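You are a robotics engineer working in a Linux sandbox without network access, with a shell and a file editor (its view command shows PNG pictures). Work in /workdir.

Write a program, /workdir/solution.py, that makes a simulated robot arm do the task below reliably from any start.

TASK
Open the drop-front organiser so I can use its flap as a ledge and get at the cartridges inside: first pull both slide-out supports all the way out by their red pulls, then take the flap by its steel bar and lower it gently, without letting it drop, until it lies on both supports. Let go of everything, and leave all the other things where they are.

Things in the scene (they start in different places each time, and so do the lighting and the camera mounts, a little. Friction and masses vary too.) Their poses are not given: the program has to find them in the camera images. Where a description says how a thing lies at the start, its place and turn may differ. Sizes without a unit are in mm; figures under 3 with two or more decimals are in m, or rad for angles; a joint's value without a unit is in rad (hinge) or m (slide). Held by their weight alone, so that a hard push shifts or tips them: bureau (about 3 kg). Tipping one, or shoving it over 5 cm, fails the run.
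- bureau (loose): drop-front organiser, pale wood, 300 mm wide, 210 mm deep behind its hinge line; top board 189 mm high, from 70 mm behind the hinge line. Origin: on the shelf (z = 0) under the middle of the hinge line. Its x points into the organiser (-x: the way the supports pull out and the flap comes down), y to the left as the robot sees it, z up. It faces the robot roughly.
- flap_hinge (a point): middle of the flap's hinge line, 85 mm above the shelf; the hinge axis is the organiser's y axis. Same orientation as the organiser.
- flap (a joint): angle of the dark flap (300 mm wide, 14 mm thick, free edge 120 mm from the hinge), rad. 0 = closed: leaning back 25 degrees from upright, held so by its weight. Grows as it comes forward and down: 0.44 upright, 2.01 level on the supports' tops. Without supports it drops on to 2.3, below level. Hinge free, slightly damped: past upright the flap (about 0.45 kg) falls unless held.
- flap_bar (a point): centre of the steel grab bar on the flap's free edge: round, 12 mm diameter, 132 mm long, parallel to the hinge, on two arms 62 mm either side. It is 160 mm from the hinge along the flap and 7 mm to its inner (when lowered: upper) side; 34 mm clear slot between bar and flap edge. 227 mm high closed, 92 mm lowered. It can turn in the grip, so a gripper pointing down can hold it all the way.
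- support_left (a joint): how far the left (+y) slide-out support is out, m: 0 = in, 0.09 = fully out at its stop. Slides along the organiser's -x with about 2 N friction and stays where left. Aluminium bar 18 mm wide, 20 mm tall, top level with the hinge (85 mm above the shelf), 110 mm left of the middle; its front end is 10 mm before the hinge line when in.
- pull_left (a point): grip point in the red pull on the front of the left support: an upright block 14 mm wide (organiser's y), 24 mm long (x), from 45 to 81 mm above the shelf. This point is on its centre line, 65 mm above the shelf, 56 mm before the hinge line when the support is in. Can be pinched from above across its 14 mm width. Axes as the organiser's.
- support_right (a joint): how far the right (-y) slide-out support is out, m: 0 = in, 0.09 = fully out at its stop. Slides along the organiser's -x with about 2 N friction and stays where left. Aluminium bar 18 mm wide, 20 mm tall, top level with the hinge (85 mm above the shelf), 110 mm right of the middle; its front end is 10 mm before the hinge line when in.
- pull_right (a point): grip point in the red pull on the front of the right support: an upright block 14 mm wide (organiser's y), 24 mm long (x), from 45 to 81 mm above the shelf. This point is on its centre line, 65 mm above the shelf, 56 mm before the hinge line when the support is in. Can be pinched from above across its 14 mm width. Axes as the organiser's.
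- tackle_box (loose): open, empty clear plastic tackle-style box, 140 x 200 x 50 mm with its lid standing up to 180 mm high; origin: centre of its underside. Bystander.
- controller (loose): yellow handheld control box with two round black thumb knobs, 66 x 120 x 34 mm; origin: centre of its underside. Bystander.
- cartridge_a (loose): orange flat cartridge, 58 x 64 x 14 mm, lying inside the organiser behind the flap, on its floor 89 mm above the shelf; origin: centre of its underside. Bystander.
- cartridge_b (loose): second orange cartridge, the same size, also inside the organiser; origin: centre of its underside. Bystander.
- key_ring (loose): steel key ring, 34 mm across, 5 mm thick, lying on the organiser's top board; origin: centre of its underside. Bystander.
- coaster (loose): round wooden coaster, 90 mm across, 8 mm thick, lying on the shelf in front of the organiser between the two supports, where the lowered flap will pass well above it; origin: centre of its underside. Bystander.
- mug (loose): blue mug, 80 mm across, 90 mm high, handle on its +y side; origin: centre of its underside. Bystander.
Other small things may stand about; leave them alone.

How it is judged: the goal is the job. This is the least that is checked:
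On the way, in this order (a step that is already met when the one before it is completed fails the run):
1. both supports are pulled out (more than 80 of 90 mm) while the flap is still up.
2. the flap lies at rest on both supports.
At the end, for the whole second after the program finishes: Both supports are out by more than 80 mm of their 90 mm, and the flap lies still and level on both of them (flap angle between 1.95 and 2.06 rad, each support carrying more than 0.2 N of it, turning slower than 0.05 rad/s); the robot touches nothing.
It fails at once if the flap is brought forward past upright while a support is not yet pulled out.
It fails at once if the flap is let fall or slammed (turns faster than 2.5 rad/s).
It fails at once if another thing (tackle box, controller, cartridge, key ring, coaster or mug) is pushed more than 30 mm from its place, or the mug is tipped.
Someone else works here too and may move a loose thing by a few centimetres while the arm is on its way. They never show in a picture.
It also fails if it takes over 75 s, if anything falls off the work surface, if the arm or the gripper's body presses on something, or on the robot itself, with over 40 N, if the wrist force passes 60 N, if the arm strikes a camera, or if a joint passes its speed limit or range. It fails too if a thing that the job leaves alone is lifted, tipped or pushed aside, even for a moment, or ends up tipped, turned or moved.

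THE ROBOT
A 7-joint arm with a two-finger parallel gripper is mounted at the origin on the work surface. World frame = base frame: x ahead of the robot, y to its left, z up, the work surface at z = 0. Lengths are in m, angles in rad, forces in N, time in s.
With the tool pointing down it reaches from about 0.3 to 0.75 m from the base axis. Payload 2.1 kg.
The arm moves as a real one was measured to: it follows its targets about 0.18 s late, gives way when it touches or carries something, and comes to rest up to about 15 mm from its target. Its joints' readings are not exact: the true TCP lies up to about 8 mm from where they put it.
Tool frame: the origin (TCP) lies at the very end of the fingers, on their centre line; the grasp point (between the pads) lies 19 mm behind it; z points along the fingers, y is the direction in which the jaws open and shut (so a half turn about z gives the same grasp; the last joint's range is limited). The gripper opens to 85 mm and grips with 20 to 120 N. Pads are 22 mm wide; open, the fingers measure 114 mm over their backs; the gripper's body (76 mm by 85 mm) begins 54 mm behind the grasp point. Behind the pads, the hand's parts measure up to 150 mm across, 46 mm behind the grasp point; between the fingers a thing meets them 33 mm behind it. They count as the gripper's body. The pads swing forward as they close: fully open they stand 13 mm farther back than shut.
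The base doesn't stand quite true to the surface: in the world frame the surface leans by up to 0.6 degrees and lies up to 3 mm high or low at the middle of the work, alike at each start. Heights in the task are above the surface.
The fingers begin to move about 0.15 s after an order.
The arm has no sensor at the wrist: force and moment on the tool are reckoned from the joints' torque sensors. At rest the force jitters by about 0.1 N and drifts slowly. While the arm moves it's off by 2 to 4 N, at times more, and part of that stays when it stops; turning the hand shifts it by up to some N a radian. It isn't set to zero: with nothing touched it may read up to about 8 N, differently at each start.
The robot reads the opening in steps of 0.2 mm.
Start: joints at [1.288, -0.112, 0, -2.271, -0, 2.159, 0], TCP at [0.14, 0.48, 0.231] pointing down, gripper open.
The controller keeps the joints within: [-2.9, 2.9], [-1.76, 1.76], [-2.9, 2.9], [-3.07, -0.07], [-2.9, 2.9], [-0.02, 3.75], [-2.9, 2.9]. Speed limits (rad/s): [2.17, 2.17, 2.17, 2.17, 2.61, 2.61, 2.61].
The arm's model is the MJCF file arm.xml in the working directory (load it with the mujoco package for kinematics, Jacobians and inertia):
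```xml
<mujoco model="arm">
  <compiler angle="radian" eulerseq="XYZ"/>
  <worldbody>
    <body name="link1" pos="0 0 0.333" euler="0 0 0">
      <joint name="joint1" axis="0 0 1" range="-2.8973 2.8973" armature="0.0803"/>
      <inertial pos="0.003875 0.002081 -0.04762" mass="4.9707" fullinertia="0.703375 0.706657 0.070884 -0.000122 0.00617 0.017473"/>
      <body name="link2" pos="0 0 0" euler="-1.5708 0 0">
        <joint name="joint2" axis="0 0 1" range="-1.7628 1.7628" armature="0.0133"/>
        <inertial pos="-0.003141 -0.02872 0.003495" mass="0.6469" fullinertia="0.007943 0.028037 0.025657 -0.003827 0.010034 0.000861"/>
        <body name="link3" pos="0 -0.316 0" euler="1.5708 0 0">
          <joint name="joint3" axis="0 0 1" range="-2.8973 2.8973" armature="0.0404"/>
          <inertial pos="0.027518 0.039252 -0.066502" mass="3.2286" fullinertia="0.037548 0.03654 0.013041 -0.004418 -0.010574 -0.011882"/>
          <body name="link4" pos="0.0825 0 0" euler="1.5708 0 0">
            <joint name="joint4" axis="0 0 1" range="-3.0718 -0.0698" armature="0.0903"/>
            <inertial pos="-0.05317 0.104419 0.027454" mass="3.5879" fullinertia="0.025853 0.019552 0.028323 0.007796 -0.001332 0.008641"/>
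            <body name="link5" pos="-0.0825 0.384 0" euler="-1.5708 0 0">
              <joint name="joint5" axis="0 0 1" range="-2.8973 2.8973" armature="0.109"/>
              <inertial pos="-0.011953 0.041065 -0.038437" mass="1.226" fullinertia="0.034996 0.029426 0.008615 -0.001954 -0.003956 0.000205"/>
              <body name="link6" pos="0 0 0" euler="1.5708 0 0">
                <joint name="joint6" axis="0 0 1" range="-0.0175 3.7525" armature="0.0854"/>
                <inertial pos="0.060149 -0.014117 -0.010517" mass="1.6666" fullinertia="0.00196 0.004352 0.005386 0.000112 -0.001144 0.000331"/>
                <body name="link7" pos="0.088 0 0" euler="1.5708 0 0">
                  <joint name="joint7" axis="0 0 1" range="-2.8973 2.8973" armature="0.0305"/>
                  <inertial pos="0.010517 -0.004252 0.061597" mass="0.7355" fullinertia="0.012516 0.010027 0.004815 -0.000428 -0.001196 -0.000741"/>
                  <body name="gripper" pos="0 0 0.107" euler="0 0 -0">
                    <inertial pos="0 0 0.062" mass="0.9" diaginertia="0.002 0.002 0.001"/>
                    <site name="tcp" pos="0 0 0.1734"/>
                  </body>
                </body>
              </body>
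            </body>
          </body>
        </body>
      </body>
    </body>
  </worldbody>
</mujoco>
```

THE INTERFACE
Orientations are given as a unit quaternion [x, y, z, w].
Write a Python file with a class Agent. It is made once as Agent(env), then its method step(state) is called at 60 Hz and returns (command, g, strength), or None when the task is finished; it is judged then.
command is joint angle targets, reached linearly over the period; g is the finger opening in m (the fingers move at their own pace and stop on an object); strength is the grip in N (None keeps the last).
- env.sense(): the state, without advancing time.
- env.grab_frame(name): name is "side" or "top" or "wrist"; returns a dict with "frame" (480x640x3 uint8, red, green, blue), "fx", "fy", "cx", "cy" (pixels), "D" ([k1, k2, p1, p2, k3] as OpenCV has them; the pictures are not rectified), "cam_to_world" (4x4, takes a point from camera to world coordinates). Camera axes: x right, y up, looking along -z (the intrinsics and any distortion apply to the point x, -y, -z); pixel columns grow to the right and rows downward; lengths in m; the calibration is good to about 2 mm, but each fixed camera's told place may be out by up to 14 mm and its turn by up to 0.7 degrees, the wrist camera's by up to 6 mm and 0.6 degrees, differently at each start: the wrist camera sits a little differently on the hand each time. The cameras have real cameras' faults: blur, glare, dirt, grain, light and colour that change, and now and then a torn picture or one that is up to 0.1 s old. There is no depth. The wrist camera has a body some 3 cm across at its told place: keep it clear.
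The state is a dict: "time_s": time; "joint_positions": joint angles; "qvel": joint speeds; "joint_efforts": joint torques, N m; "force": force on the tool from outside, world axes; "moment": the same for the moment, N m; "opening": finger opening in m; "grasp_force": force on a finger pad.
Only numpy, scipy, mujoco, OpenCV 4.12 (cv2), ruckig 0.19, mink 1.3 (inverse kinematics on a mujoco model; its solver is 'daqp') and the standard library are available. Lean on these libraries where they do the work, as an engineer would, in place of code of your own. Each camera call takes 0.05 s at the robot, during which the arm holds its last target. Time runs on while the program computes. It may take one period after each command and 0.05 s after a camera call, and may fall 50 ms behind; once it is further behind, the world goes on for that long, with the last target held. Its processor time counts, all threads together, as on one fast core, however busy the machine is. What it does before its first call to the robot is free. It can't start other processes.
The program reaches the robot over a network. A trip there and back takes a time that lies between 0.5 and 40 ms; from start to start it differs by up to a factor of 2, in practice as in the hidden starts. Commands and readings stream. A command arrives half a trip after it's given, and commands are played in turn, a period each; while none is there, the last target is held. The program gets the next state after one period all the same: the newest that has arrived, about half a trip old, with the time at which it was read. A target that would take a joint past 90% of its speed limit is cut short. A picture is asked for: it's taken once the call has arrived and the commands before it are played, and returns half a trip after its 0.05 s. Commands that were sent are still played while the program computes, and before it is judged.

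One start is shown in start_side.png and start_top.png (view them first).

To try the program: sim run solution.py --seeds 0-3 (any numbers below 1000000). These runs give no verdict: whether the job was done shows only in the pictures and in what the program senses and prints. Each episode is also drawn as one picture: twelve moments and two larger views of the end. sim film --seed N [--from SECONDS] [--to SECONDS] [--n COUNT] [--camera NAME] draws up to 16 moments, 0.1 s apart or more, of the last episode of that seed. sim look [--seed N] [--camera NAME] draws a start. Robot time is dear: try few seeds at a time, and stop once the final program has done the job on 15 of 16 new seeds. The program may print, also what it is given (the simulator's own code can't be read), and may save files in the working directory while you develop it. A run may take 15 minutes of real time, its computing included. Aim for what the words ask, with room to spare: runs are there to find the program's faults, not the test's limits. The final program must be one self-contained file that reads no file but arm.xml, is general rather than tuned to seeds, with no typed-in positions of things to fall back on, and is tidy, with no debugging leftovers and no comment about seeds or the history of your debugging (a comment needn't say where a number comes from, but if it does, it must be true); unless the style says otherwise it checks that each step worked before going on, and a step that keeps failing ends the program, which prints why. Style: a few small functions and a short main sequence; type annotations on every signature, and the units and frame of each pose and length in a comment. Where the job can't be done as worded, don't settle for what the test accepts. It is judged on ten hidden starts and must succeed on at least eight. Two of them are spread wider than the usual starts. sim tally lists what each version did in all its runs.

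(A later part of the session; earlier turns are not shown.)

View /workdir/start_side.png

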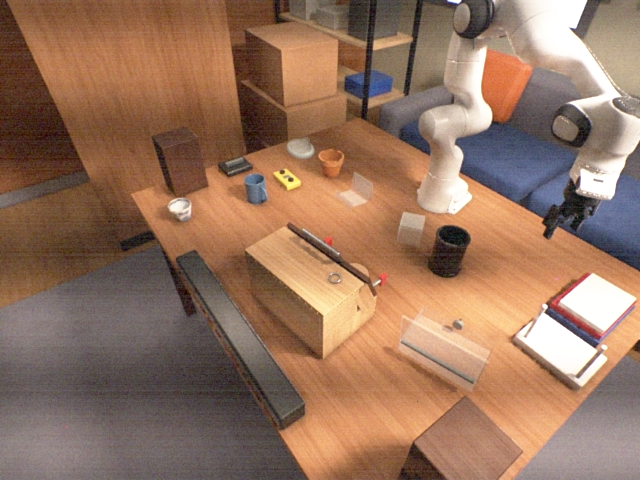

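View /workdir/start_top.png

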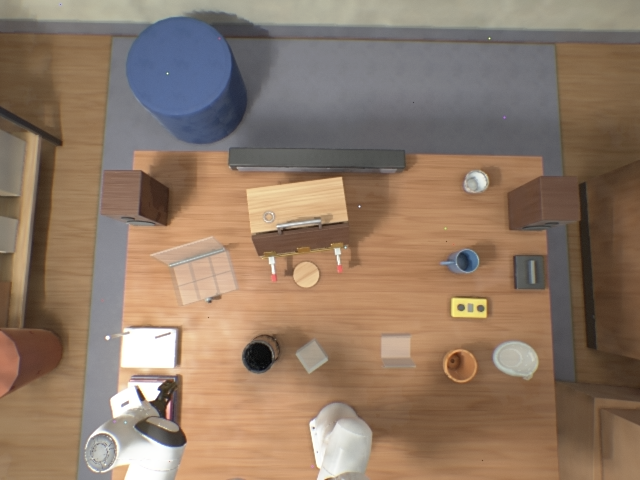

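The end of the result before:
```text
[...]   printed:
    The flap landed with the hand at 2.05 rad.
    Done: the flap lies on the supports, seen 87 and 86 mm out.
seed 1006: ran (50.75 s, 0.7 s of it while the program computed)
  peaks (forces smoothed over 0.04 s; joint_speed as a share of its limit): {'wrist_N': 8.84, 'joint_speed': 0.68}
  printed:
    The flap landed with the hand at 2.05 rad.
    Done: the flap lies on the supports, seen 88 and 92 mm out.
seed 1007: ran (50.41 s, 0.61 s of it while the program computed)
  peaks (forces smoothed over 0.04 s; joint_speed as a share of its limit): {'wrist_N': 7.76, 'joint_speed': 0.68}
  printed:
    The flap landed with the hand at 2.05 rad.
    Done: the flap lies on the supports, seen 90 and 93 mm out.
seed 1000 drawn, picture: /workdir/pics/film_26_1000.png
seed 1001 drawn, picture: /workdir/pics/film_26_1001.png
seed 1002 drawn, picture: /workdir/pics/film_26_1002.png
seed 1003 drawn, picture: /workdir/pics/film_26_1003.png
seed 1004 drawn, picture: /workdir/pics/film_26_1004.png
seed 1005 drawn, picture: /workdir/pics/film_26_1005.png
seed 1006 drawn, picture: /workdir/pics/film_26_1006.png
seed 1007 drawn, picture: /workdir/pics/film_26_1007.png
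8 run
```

```bash
cd /workdir; cat > ends.py <<'E'
import sys,glob,cv2,numpy as np
a=int(sys.argv[1]);T=[]
for s in range(a,a+8):
    im=cv2.imread(glob.glob(f'pics/film_*_{s}.png')[0]);c=lambda x:cv2.resize(x[50:210,30:270],(300,225))
    t=np.hstack([im[675:1125,:600],np.vstack([c(im[:225,:300]),c(im[450:675,900:])])]);cv2.putText(t,str(s),(10,440),0,.8,(255,255,255),2);T.append(t)
cv2.imwrite('m.png',np.vstack([np.hstack(T[i:i+2]) for i in range(0,8,2)]))
E
python ends.py 1000
```

View /workdir/m.png

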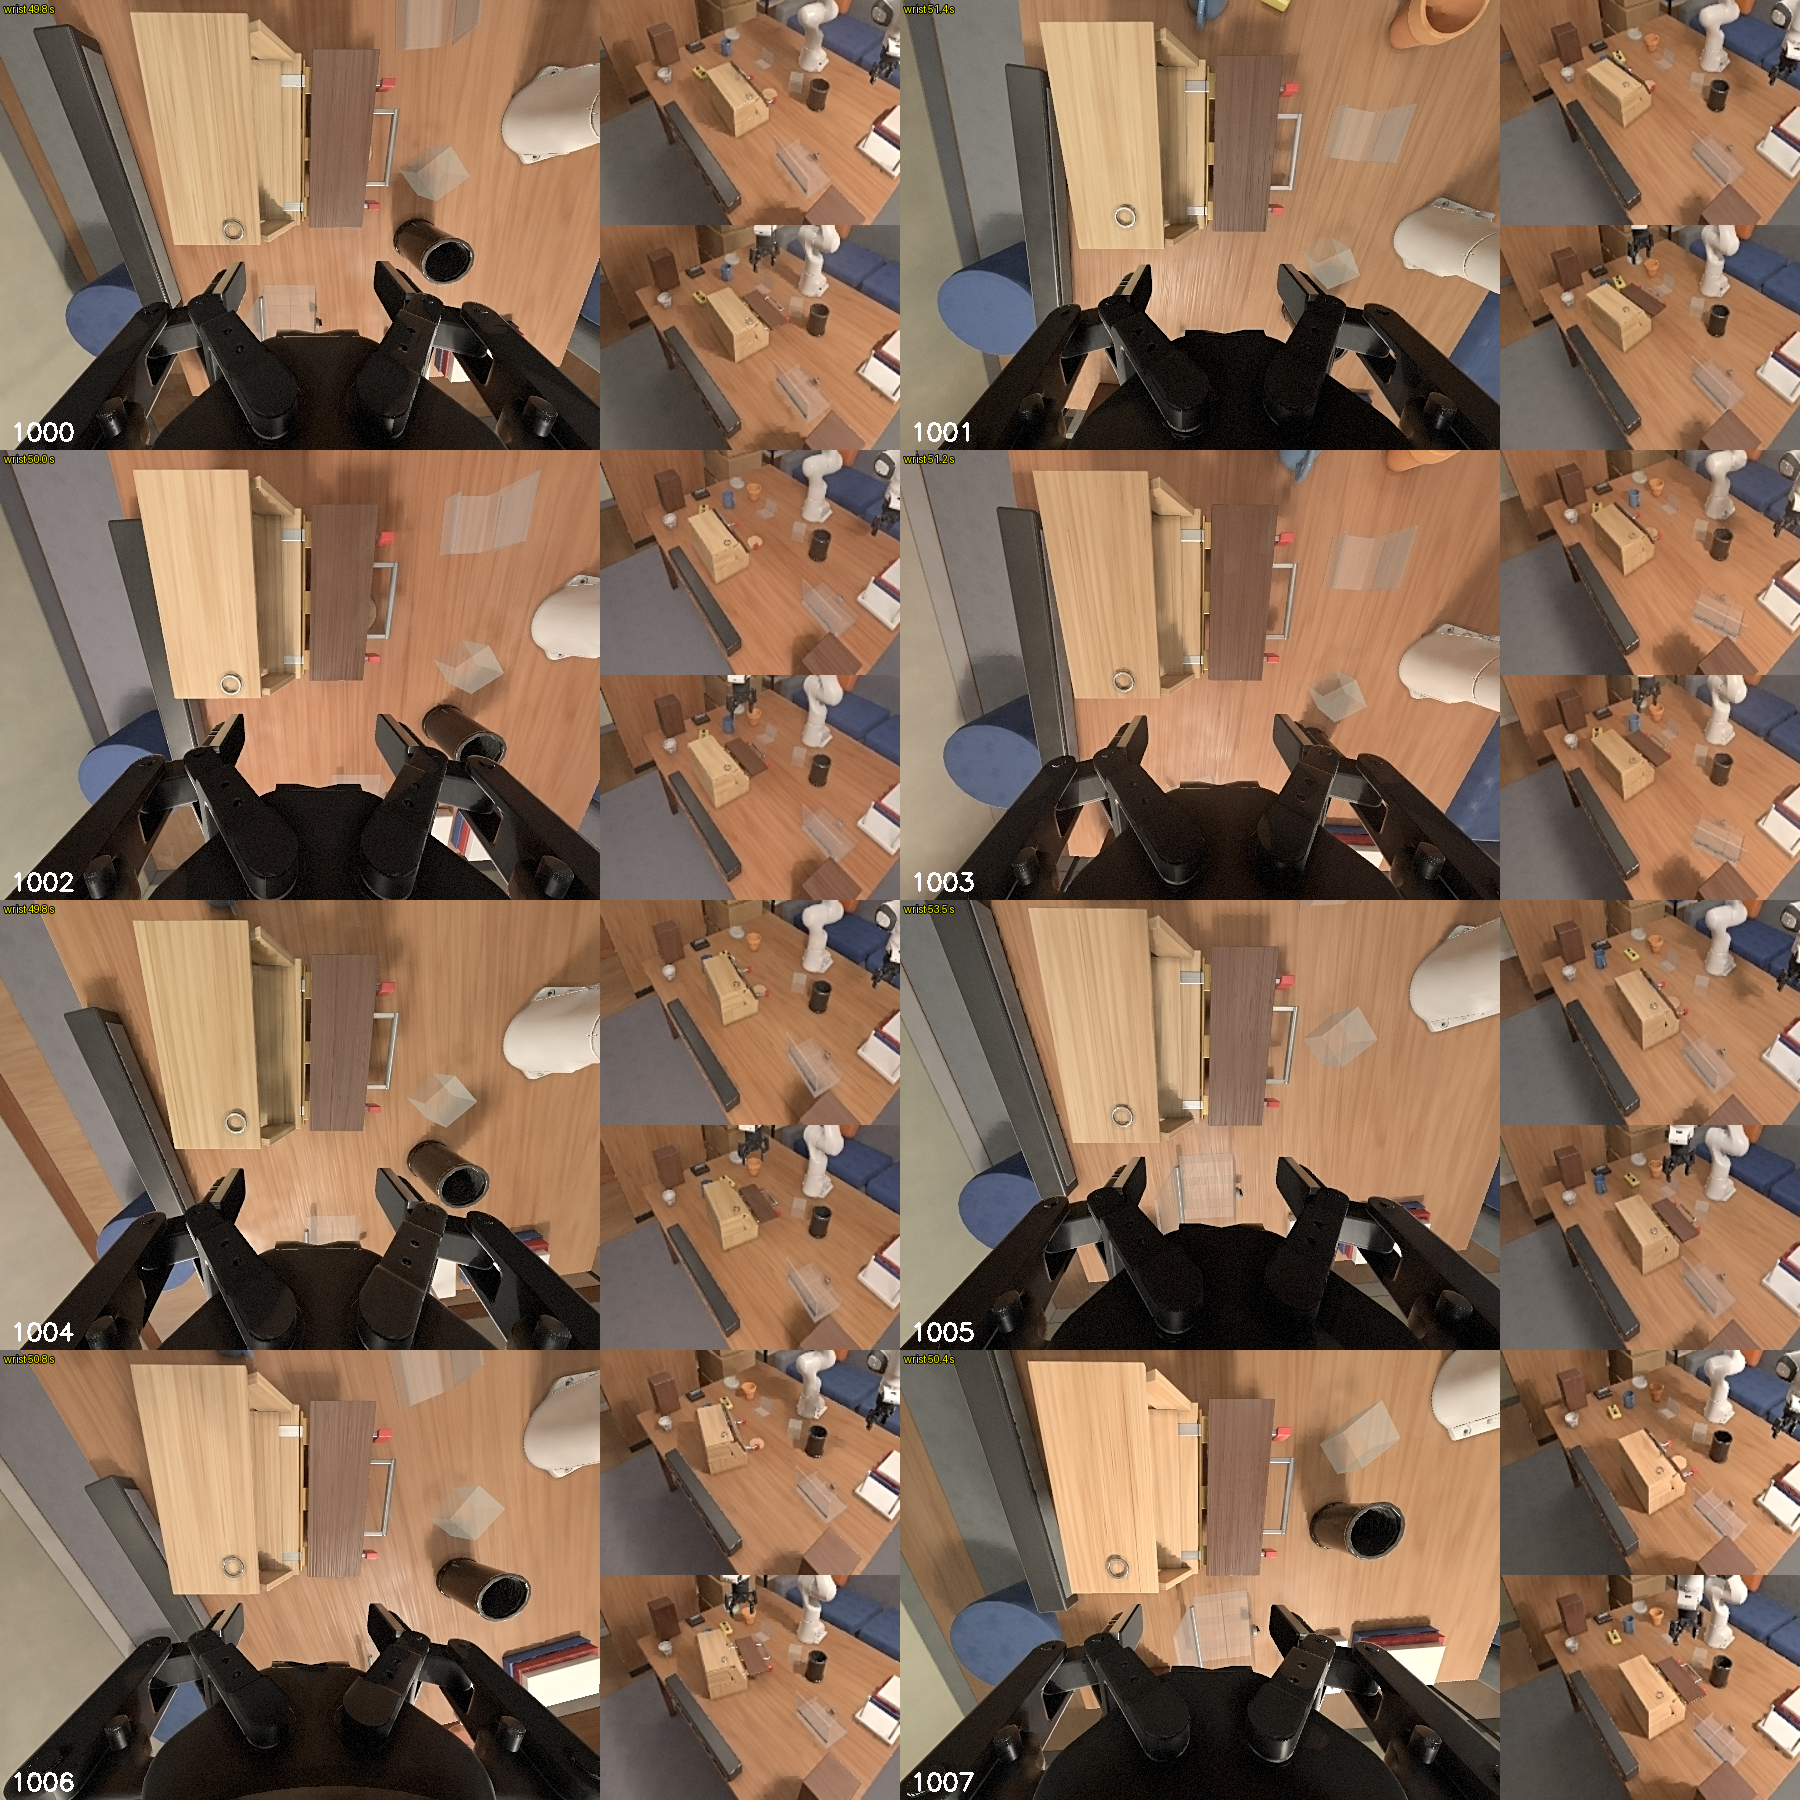

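```bash
cd /workdir; sim run solution.py --seeds 1008-1015 | grep -v drawn; python ends.py 1008
```

View /workdir/m.png

```text
seed 1008: ran (49.74 s, 0.66 s of it while the program computed)
  peaks (forces smoothed over 0.04 s; joint_speed as a share of its limit): {'wrist_N': 9.47, 'joint_speed': 0.68}
  printed:
    The flap landed with the hand at 2.03 rad.
    Done: the flap lies on the supports, seen 89 and 90 mm out.
seed 1009: ran (51.5 s, 0.66 s of it while the program computed)
  peaks (forces smoothed over 0.04 s; joint_speed as a share of its limit): {'wrist_N': 7.72, 'joint_speed': 0.68}
  printed:
    The flap landed with the hand at 2.05 rad.
    Done: the flap lies on the supports, seen 89 and 93 mm out.
seed 1010: ran (52.11 s, 0.68 s of it while the program computed)
  peaks (forces smoothed over 0.04 s; joint_speed as a share of its limit): {'wrist_N': 9.1, 'joint_speed': 0.68}
  printed:
    The flap landed with the hand at 2.03 rad.
    Done: the flap lies on the supports, seen 90 and 92 mm out.
seed 1011: ran (50.03 s, 0.63 s of it while the program computed)
  peaks (forces smoothed over 0.04 s; joint_speed as a share of its limit): {'wrist_N': 5.63, 'joint_speed': 0.68}
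  printed:
    The flap landed with the hand at 2.05 rad.
    Done: the flap lies on the supports, seen 90 and 91 mm out.
seed 1012: ran (51.82 s, 0.7 s of it while the program computed)
  peaks (forces smoothed over 0.04 s; joint_speed as a share of its limit): {'wrist_N': 5.11, 'joint_speed': 0.68}
  printed:
    The flap landed with the hand at 2.01 rad.
    Done: the flap lies on the supports, seen 89 and 89 mm out.
seed 1013: ran (50.33 s, 0.62 s of it while the program computed)
  peaks (forces smoothed over 0.04 s; joint_speed as a share of its limit): {'wrist_N': 7.55, 'joint_speed': 0.67}
  printed:
    The flap landed with the hand at 2.03 rad.
    Done: the flap lies on the supports, seen 91 and 92 mm out.
seed 1014: ran (52.54 s, 0.63 s of it while the program computed)
  peaks (forces smoothed over 0.04 s; joint_speed as a share of its limit): {'wrist_N': 7.16, 'joint_speed': 0.68}
  printed:
    The flap landed with the hand at 2.02 rad.
    Done: the flap lies on the supports, seen 91 and 93 mm out.
seed 1015: ran (51.37 s, 0.63 s of it while the program computed)
  peaks (forces smoothed over 0.04 s; joint_speed as a share of its limit): {'wrist_N': 7.98, 'joint_speed': 0.68}
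  printed:
    The flap landed with the hand at 2.05 rad.
    Done: the flap lies on the supports, seen 89 and 92 mm out.
8 run
```

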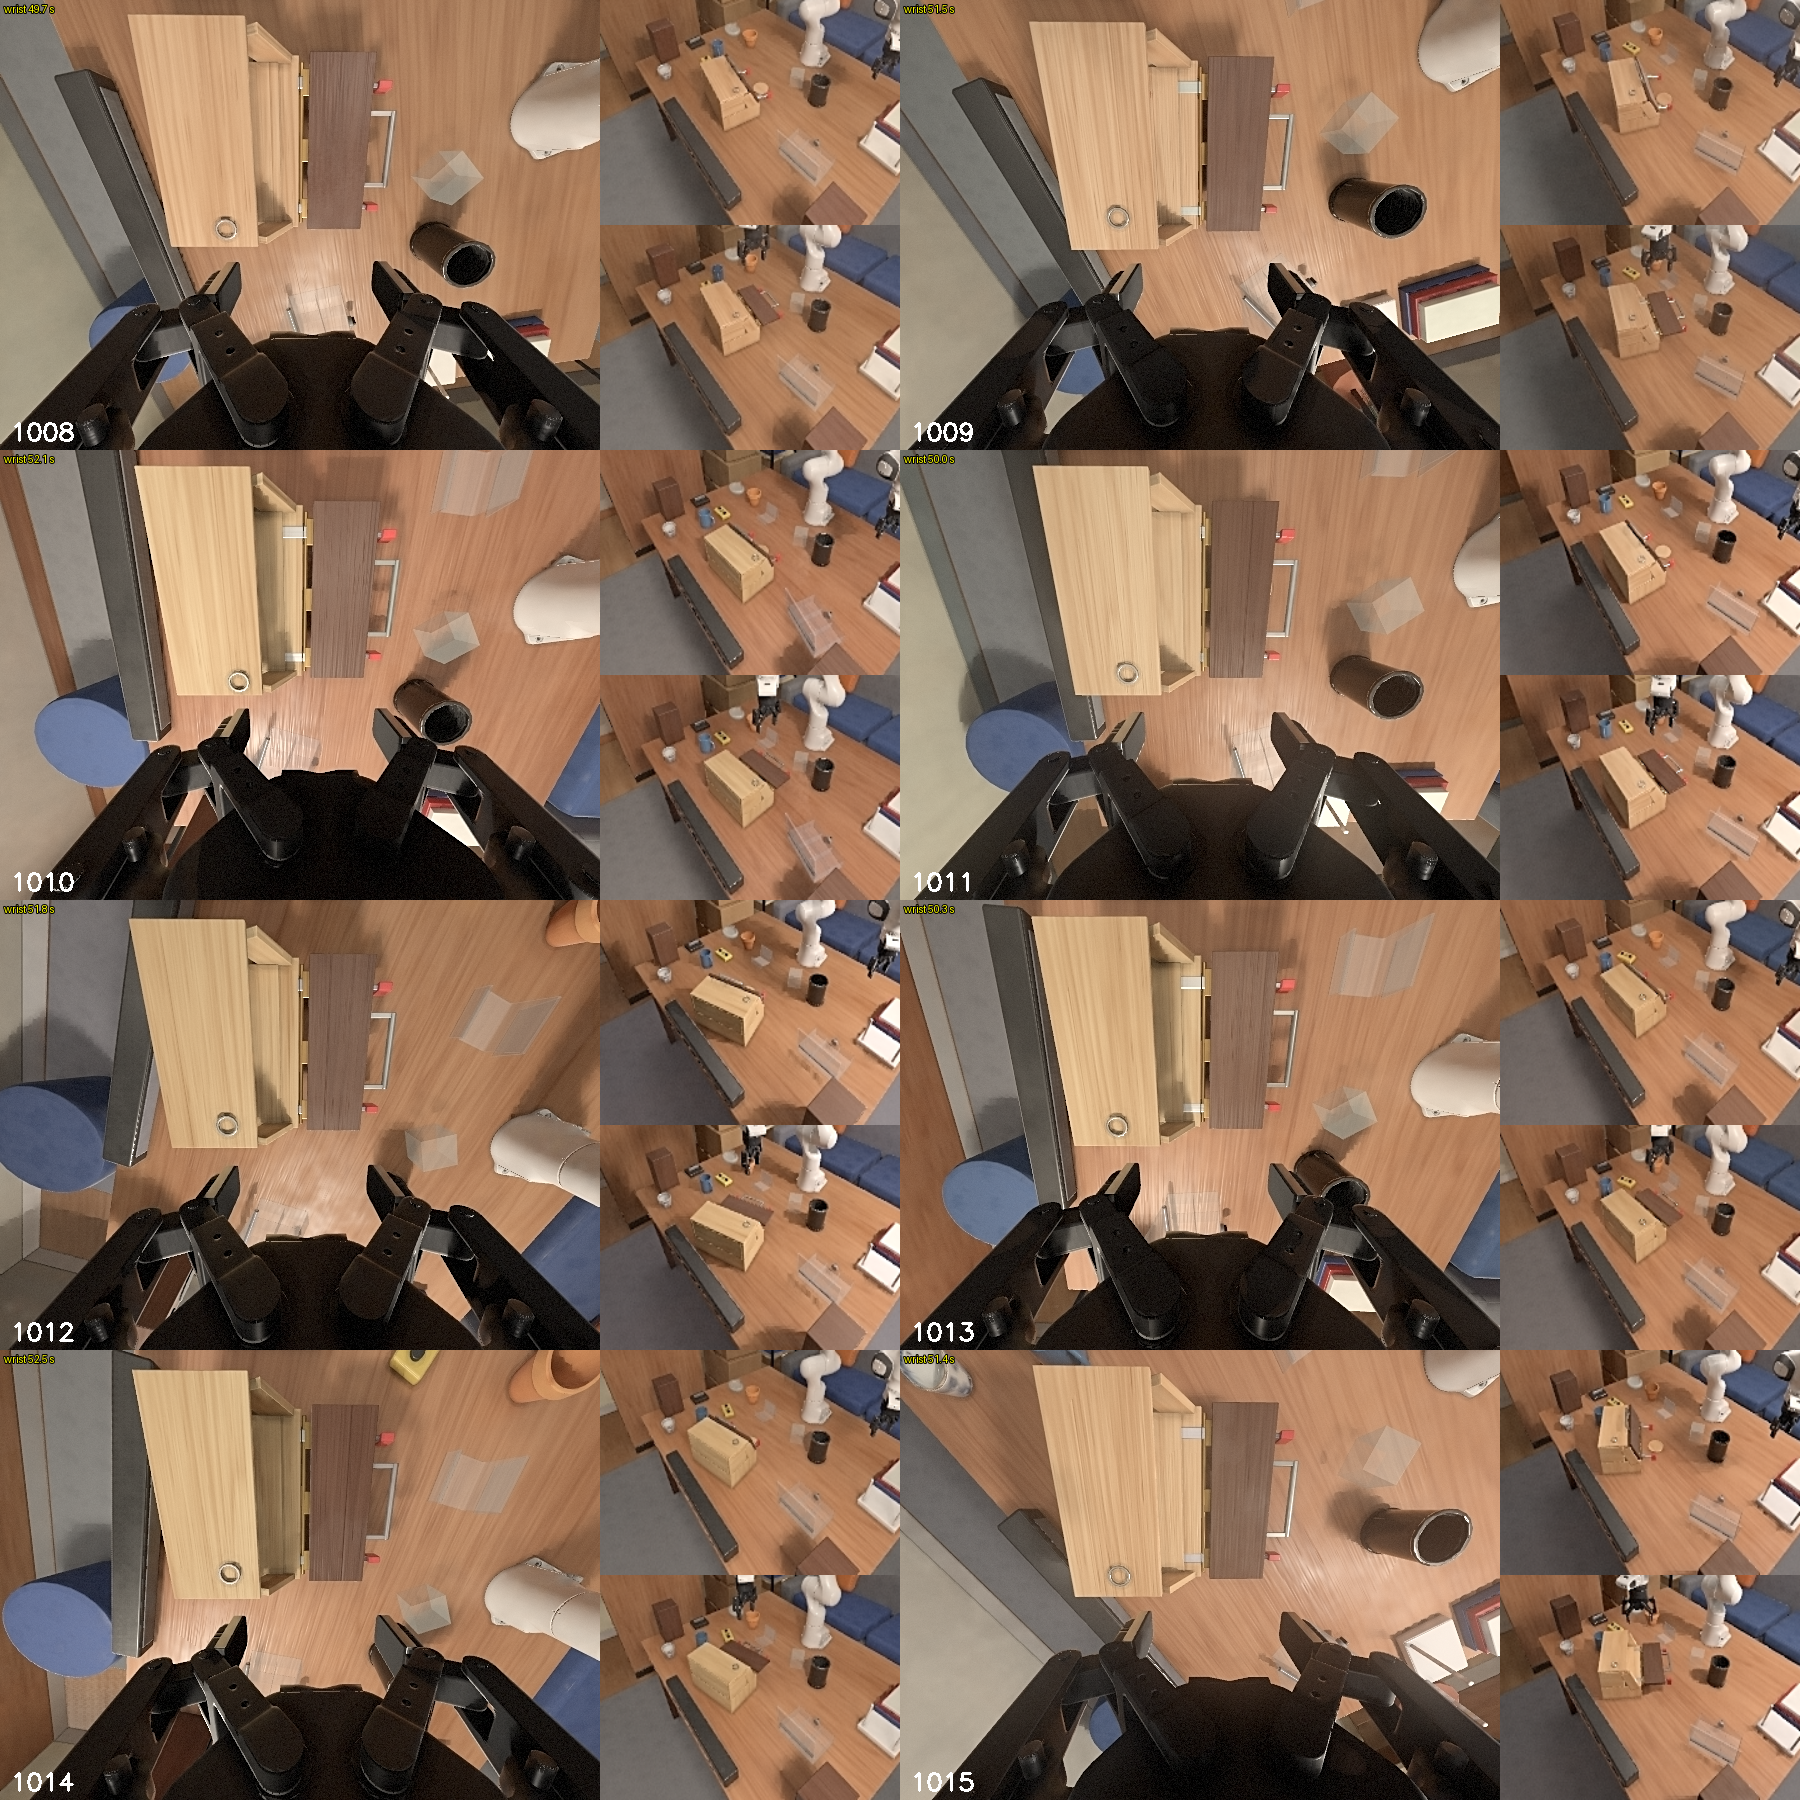

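```bash
cd /workdir; f=$(sim film --seed 1004 --from 43.5 --to 47 --n 16 --camera wrist | cut -d' ' -f2); cp $f /tmp/rel.png; mkdir -p /tmp/dev; mv d dev*.py inj*.py probe*.py t?.py vis.py plot.py show.py ends.py s2.py m*.png /tmp/dev/; rm -rf __pycache__; ls; sim tally; sed -n 1,62p solution.py; grep -niE "seed|debug|pickle" solution.py; wc -l solution.py
```

View /tmp/rel.png

```text
arm.xml
pics
solution.py
start_side.png
start_top.png
version 1, probe0.py: 2 runs, on seeds 1-2; peak wrist force 0 N, highest fall 0 mm, largest shift of a thing to be left alone 0 mm
version 2, probe1.py: 2 runs, on seeds 8-9; peak wrist force 2 N, highest fall 0 mm, largest shift of a thing to be left alone 0 mm
version 3, dev.py: 1 runs, on seeds 9; peak wrist force 6 N, highest fall 0 mm, largest shift of a thing to be left alone 6 mm
version 4, dev.py: 1 runs, on seeds 9; peak wrist force 11 N, highest fall 0 mm, largest shift of a thing to be left alone 1 mm
version 5, dev.py: 4 runs, on seeds 2,8,11,31; peak wrist force 8 N, highest fall 0 mm, largest shift of a thing to be left alone 1 mm
version 6, dev.py: 6 runs, on seeds 3,10,17,22,28,34; peak wrist force 8 N, highest fall 0 mm, largest shift of a thing to be left alone 1 mm
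version 7, dev1.py: 1 runs, on seeds 13; peak wrist force 6 N, highest fall 0 mm, largest shift of a thing to be left alone 0 mm
version 8, dev2.py: 1 runs, on seeds 27; peak wrist force 14 N, highest fall 0 mm, largest shift of a thing to be left alone 1 mm
version 9, solution.py as it stands: 16 runs, on seeds 1000-1015; peak wrist force 10 N, highest fall 0 mm, largest shift of a thing to be left alone 1 mm
"""Open the drop-front organiser: pull both supports out, then lower the flap onto them.

Lengths are in m, angles in rad, forces in N, times in s. A pose is [x, y, z, yaw] in the
world frame: of the organiser's origin, or of the TCP with the tool pointing down.
"""
from collections import deque
from itertools import product
from typing import Any, Callable, Generator, Iterator

import cv2
import mink
import mujoco
import numpy as np
import ruckig
from scipy.optimize import least_squares
from scipy.spatial.transform import Rotation

Array = np.ndarray
Shot = dict[str, Any]  # what env.grab_frame returns
Motion = Generator[Array, None, Any]  # yields one joint command per period
Path = Callable[[float], Array]  # distance along a path (m) -> world position (m)

DT = 1 / 60
TRIES = 3
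LAST_LOOK = 69.0  # s: a survey begun later might overrun the 75 s allowed
QUARTER = np.pi / 2

# The organiser: m, in its own frame.
HINGE = np.array([0.0, 0.0, 0.085])
LEAN, LEVEL = np.radians(25), 2.01  # closed flap's lean; flap angle on the supports (rad)
BAR_ALONG, BAR_INWARD, BAR_WIDTH = 0.160, 0.007, 0.012
BOARD_FRONT, BOARD_BACK, BOARD_SIDE, BOARD_TOP = 0.070, 0.210, 0.150, 0.189
PULL_TOPS = {"left": np.array([-0.056, 0.110, 0.081]),  # centres of the top faces, supports in
             "right": np.array([-0.056, -0.110, 0.081])}
PULL_CORNERS = np.array(list(product((-0.012, 0.012), (-0.007, 0.007), (0.0, -0.036))))
PULL_WIDTH, PINCH_DEPTH = 0.014, 0.012  # across the jaws; grasp point below the top face
STROKE, OUT = 0.090, 0.084  # a support's travel; the least it may seem to be at its stop

# The hand: m.
GRASP_DEPTH = 0.019  # grasp point behind the TCP
OPEN, AJAR, LET_GO = 0.085, 0.042, 0.030  # openings: to look, to approach, to release
HOVER = 0.035  # TCP above a handle before going down to it
SURVEY_HEIGHT, SURVEY_SIDE, SURVEY_REACH = 0.37, 0.09, 0.67  # organiser z and y; base radius
FINGER_ROW = 272  # px: the fingers may hide the wrist picture below this row
MOVED_CLOSE, MOVED_ABOVE = 0.020, 0.028  # a close or a high look this far off: it was moved
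GRIP = 25.0  # N

# Likely sizes of the wrist camera's errors (m, rad), laid out as in corrected().
MOUNT_SPREAD = np.array([0.003] * 3 + [0.004] * 3 + [0.0] * 2)
TILT_SPREAD = np.array([0.0] * 6 + [0.008] * 2)


class Failed(Exception):
    """A step did not work and the job cannot go on."""


# ---------------------------------------------------------------- geometry

def turn_z(yaw: float) -> Array:
    """Rotation matrix about z."""
    c, s = np.cos(yaw), np.sin(yaw)
    return np.array([[c, -s, 0.0], [s, c, 0.0], [0.0, 0.0, 1.0]])
530 solution.py
```

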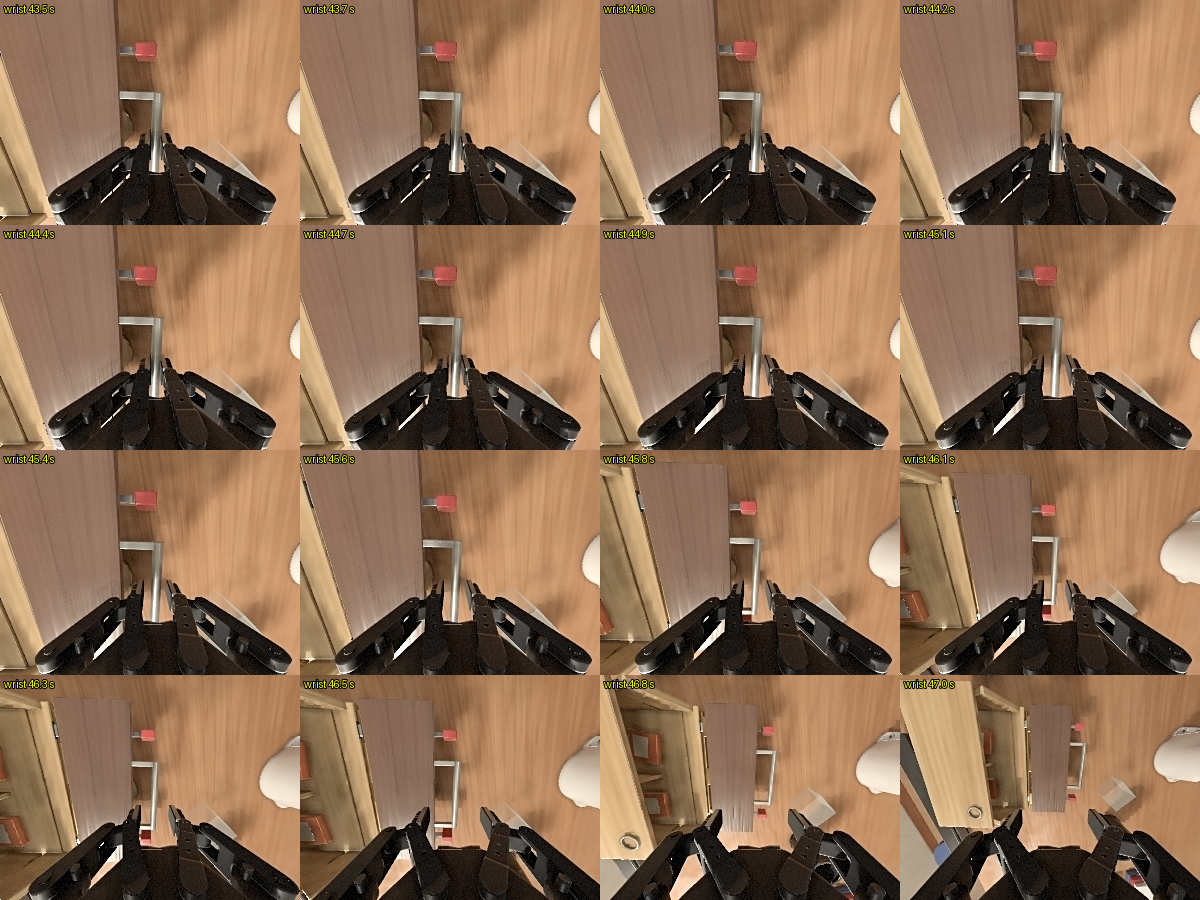

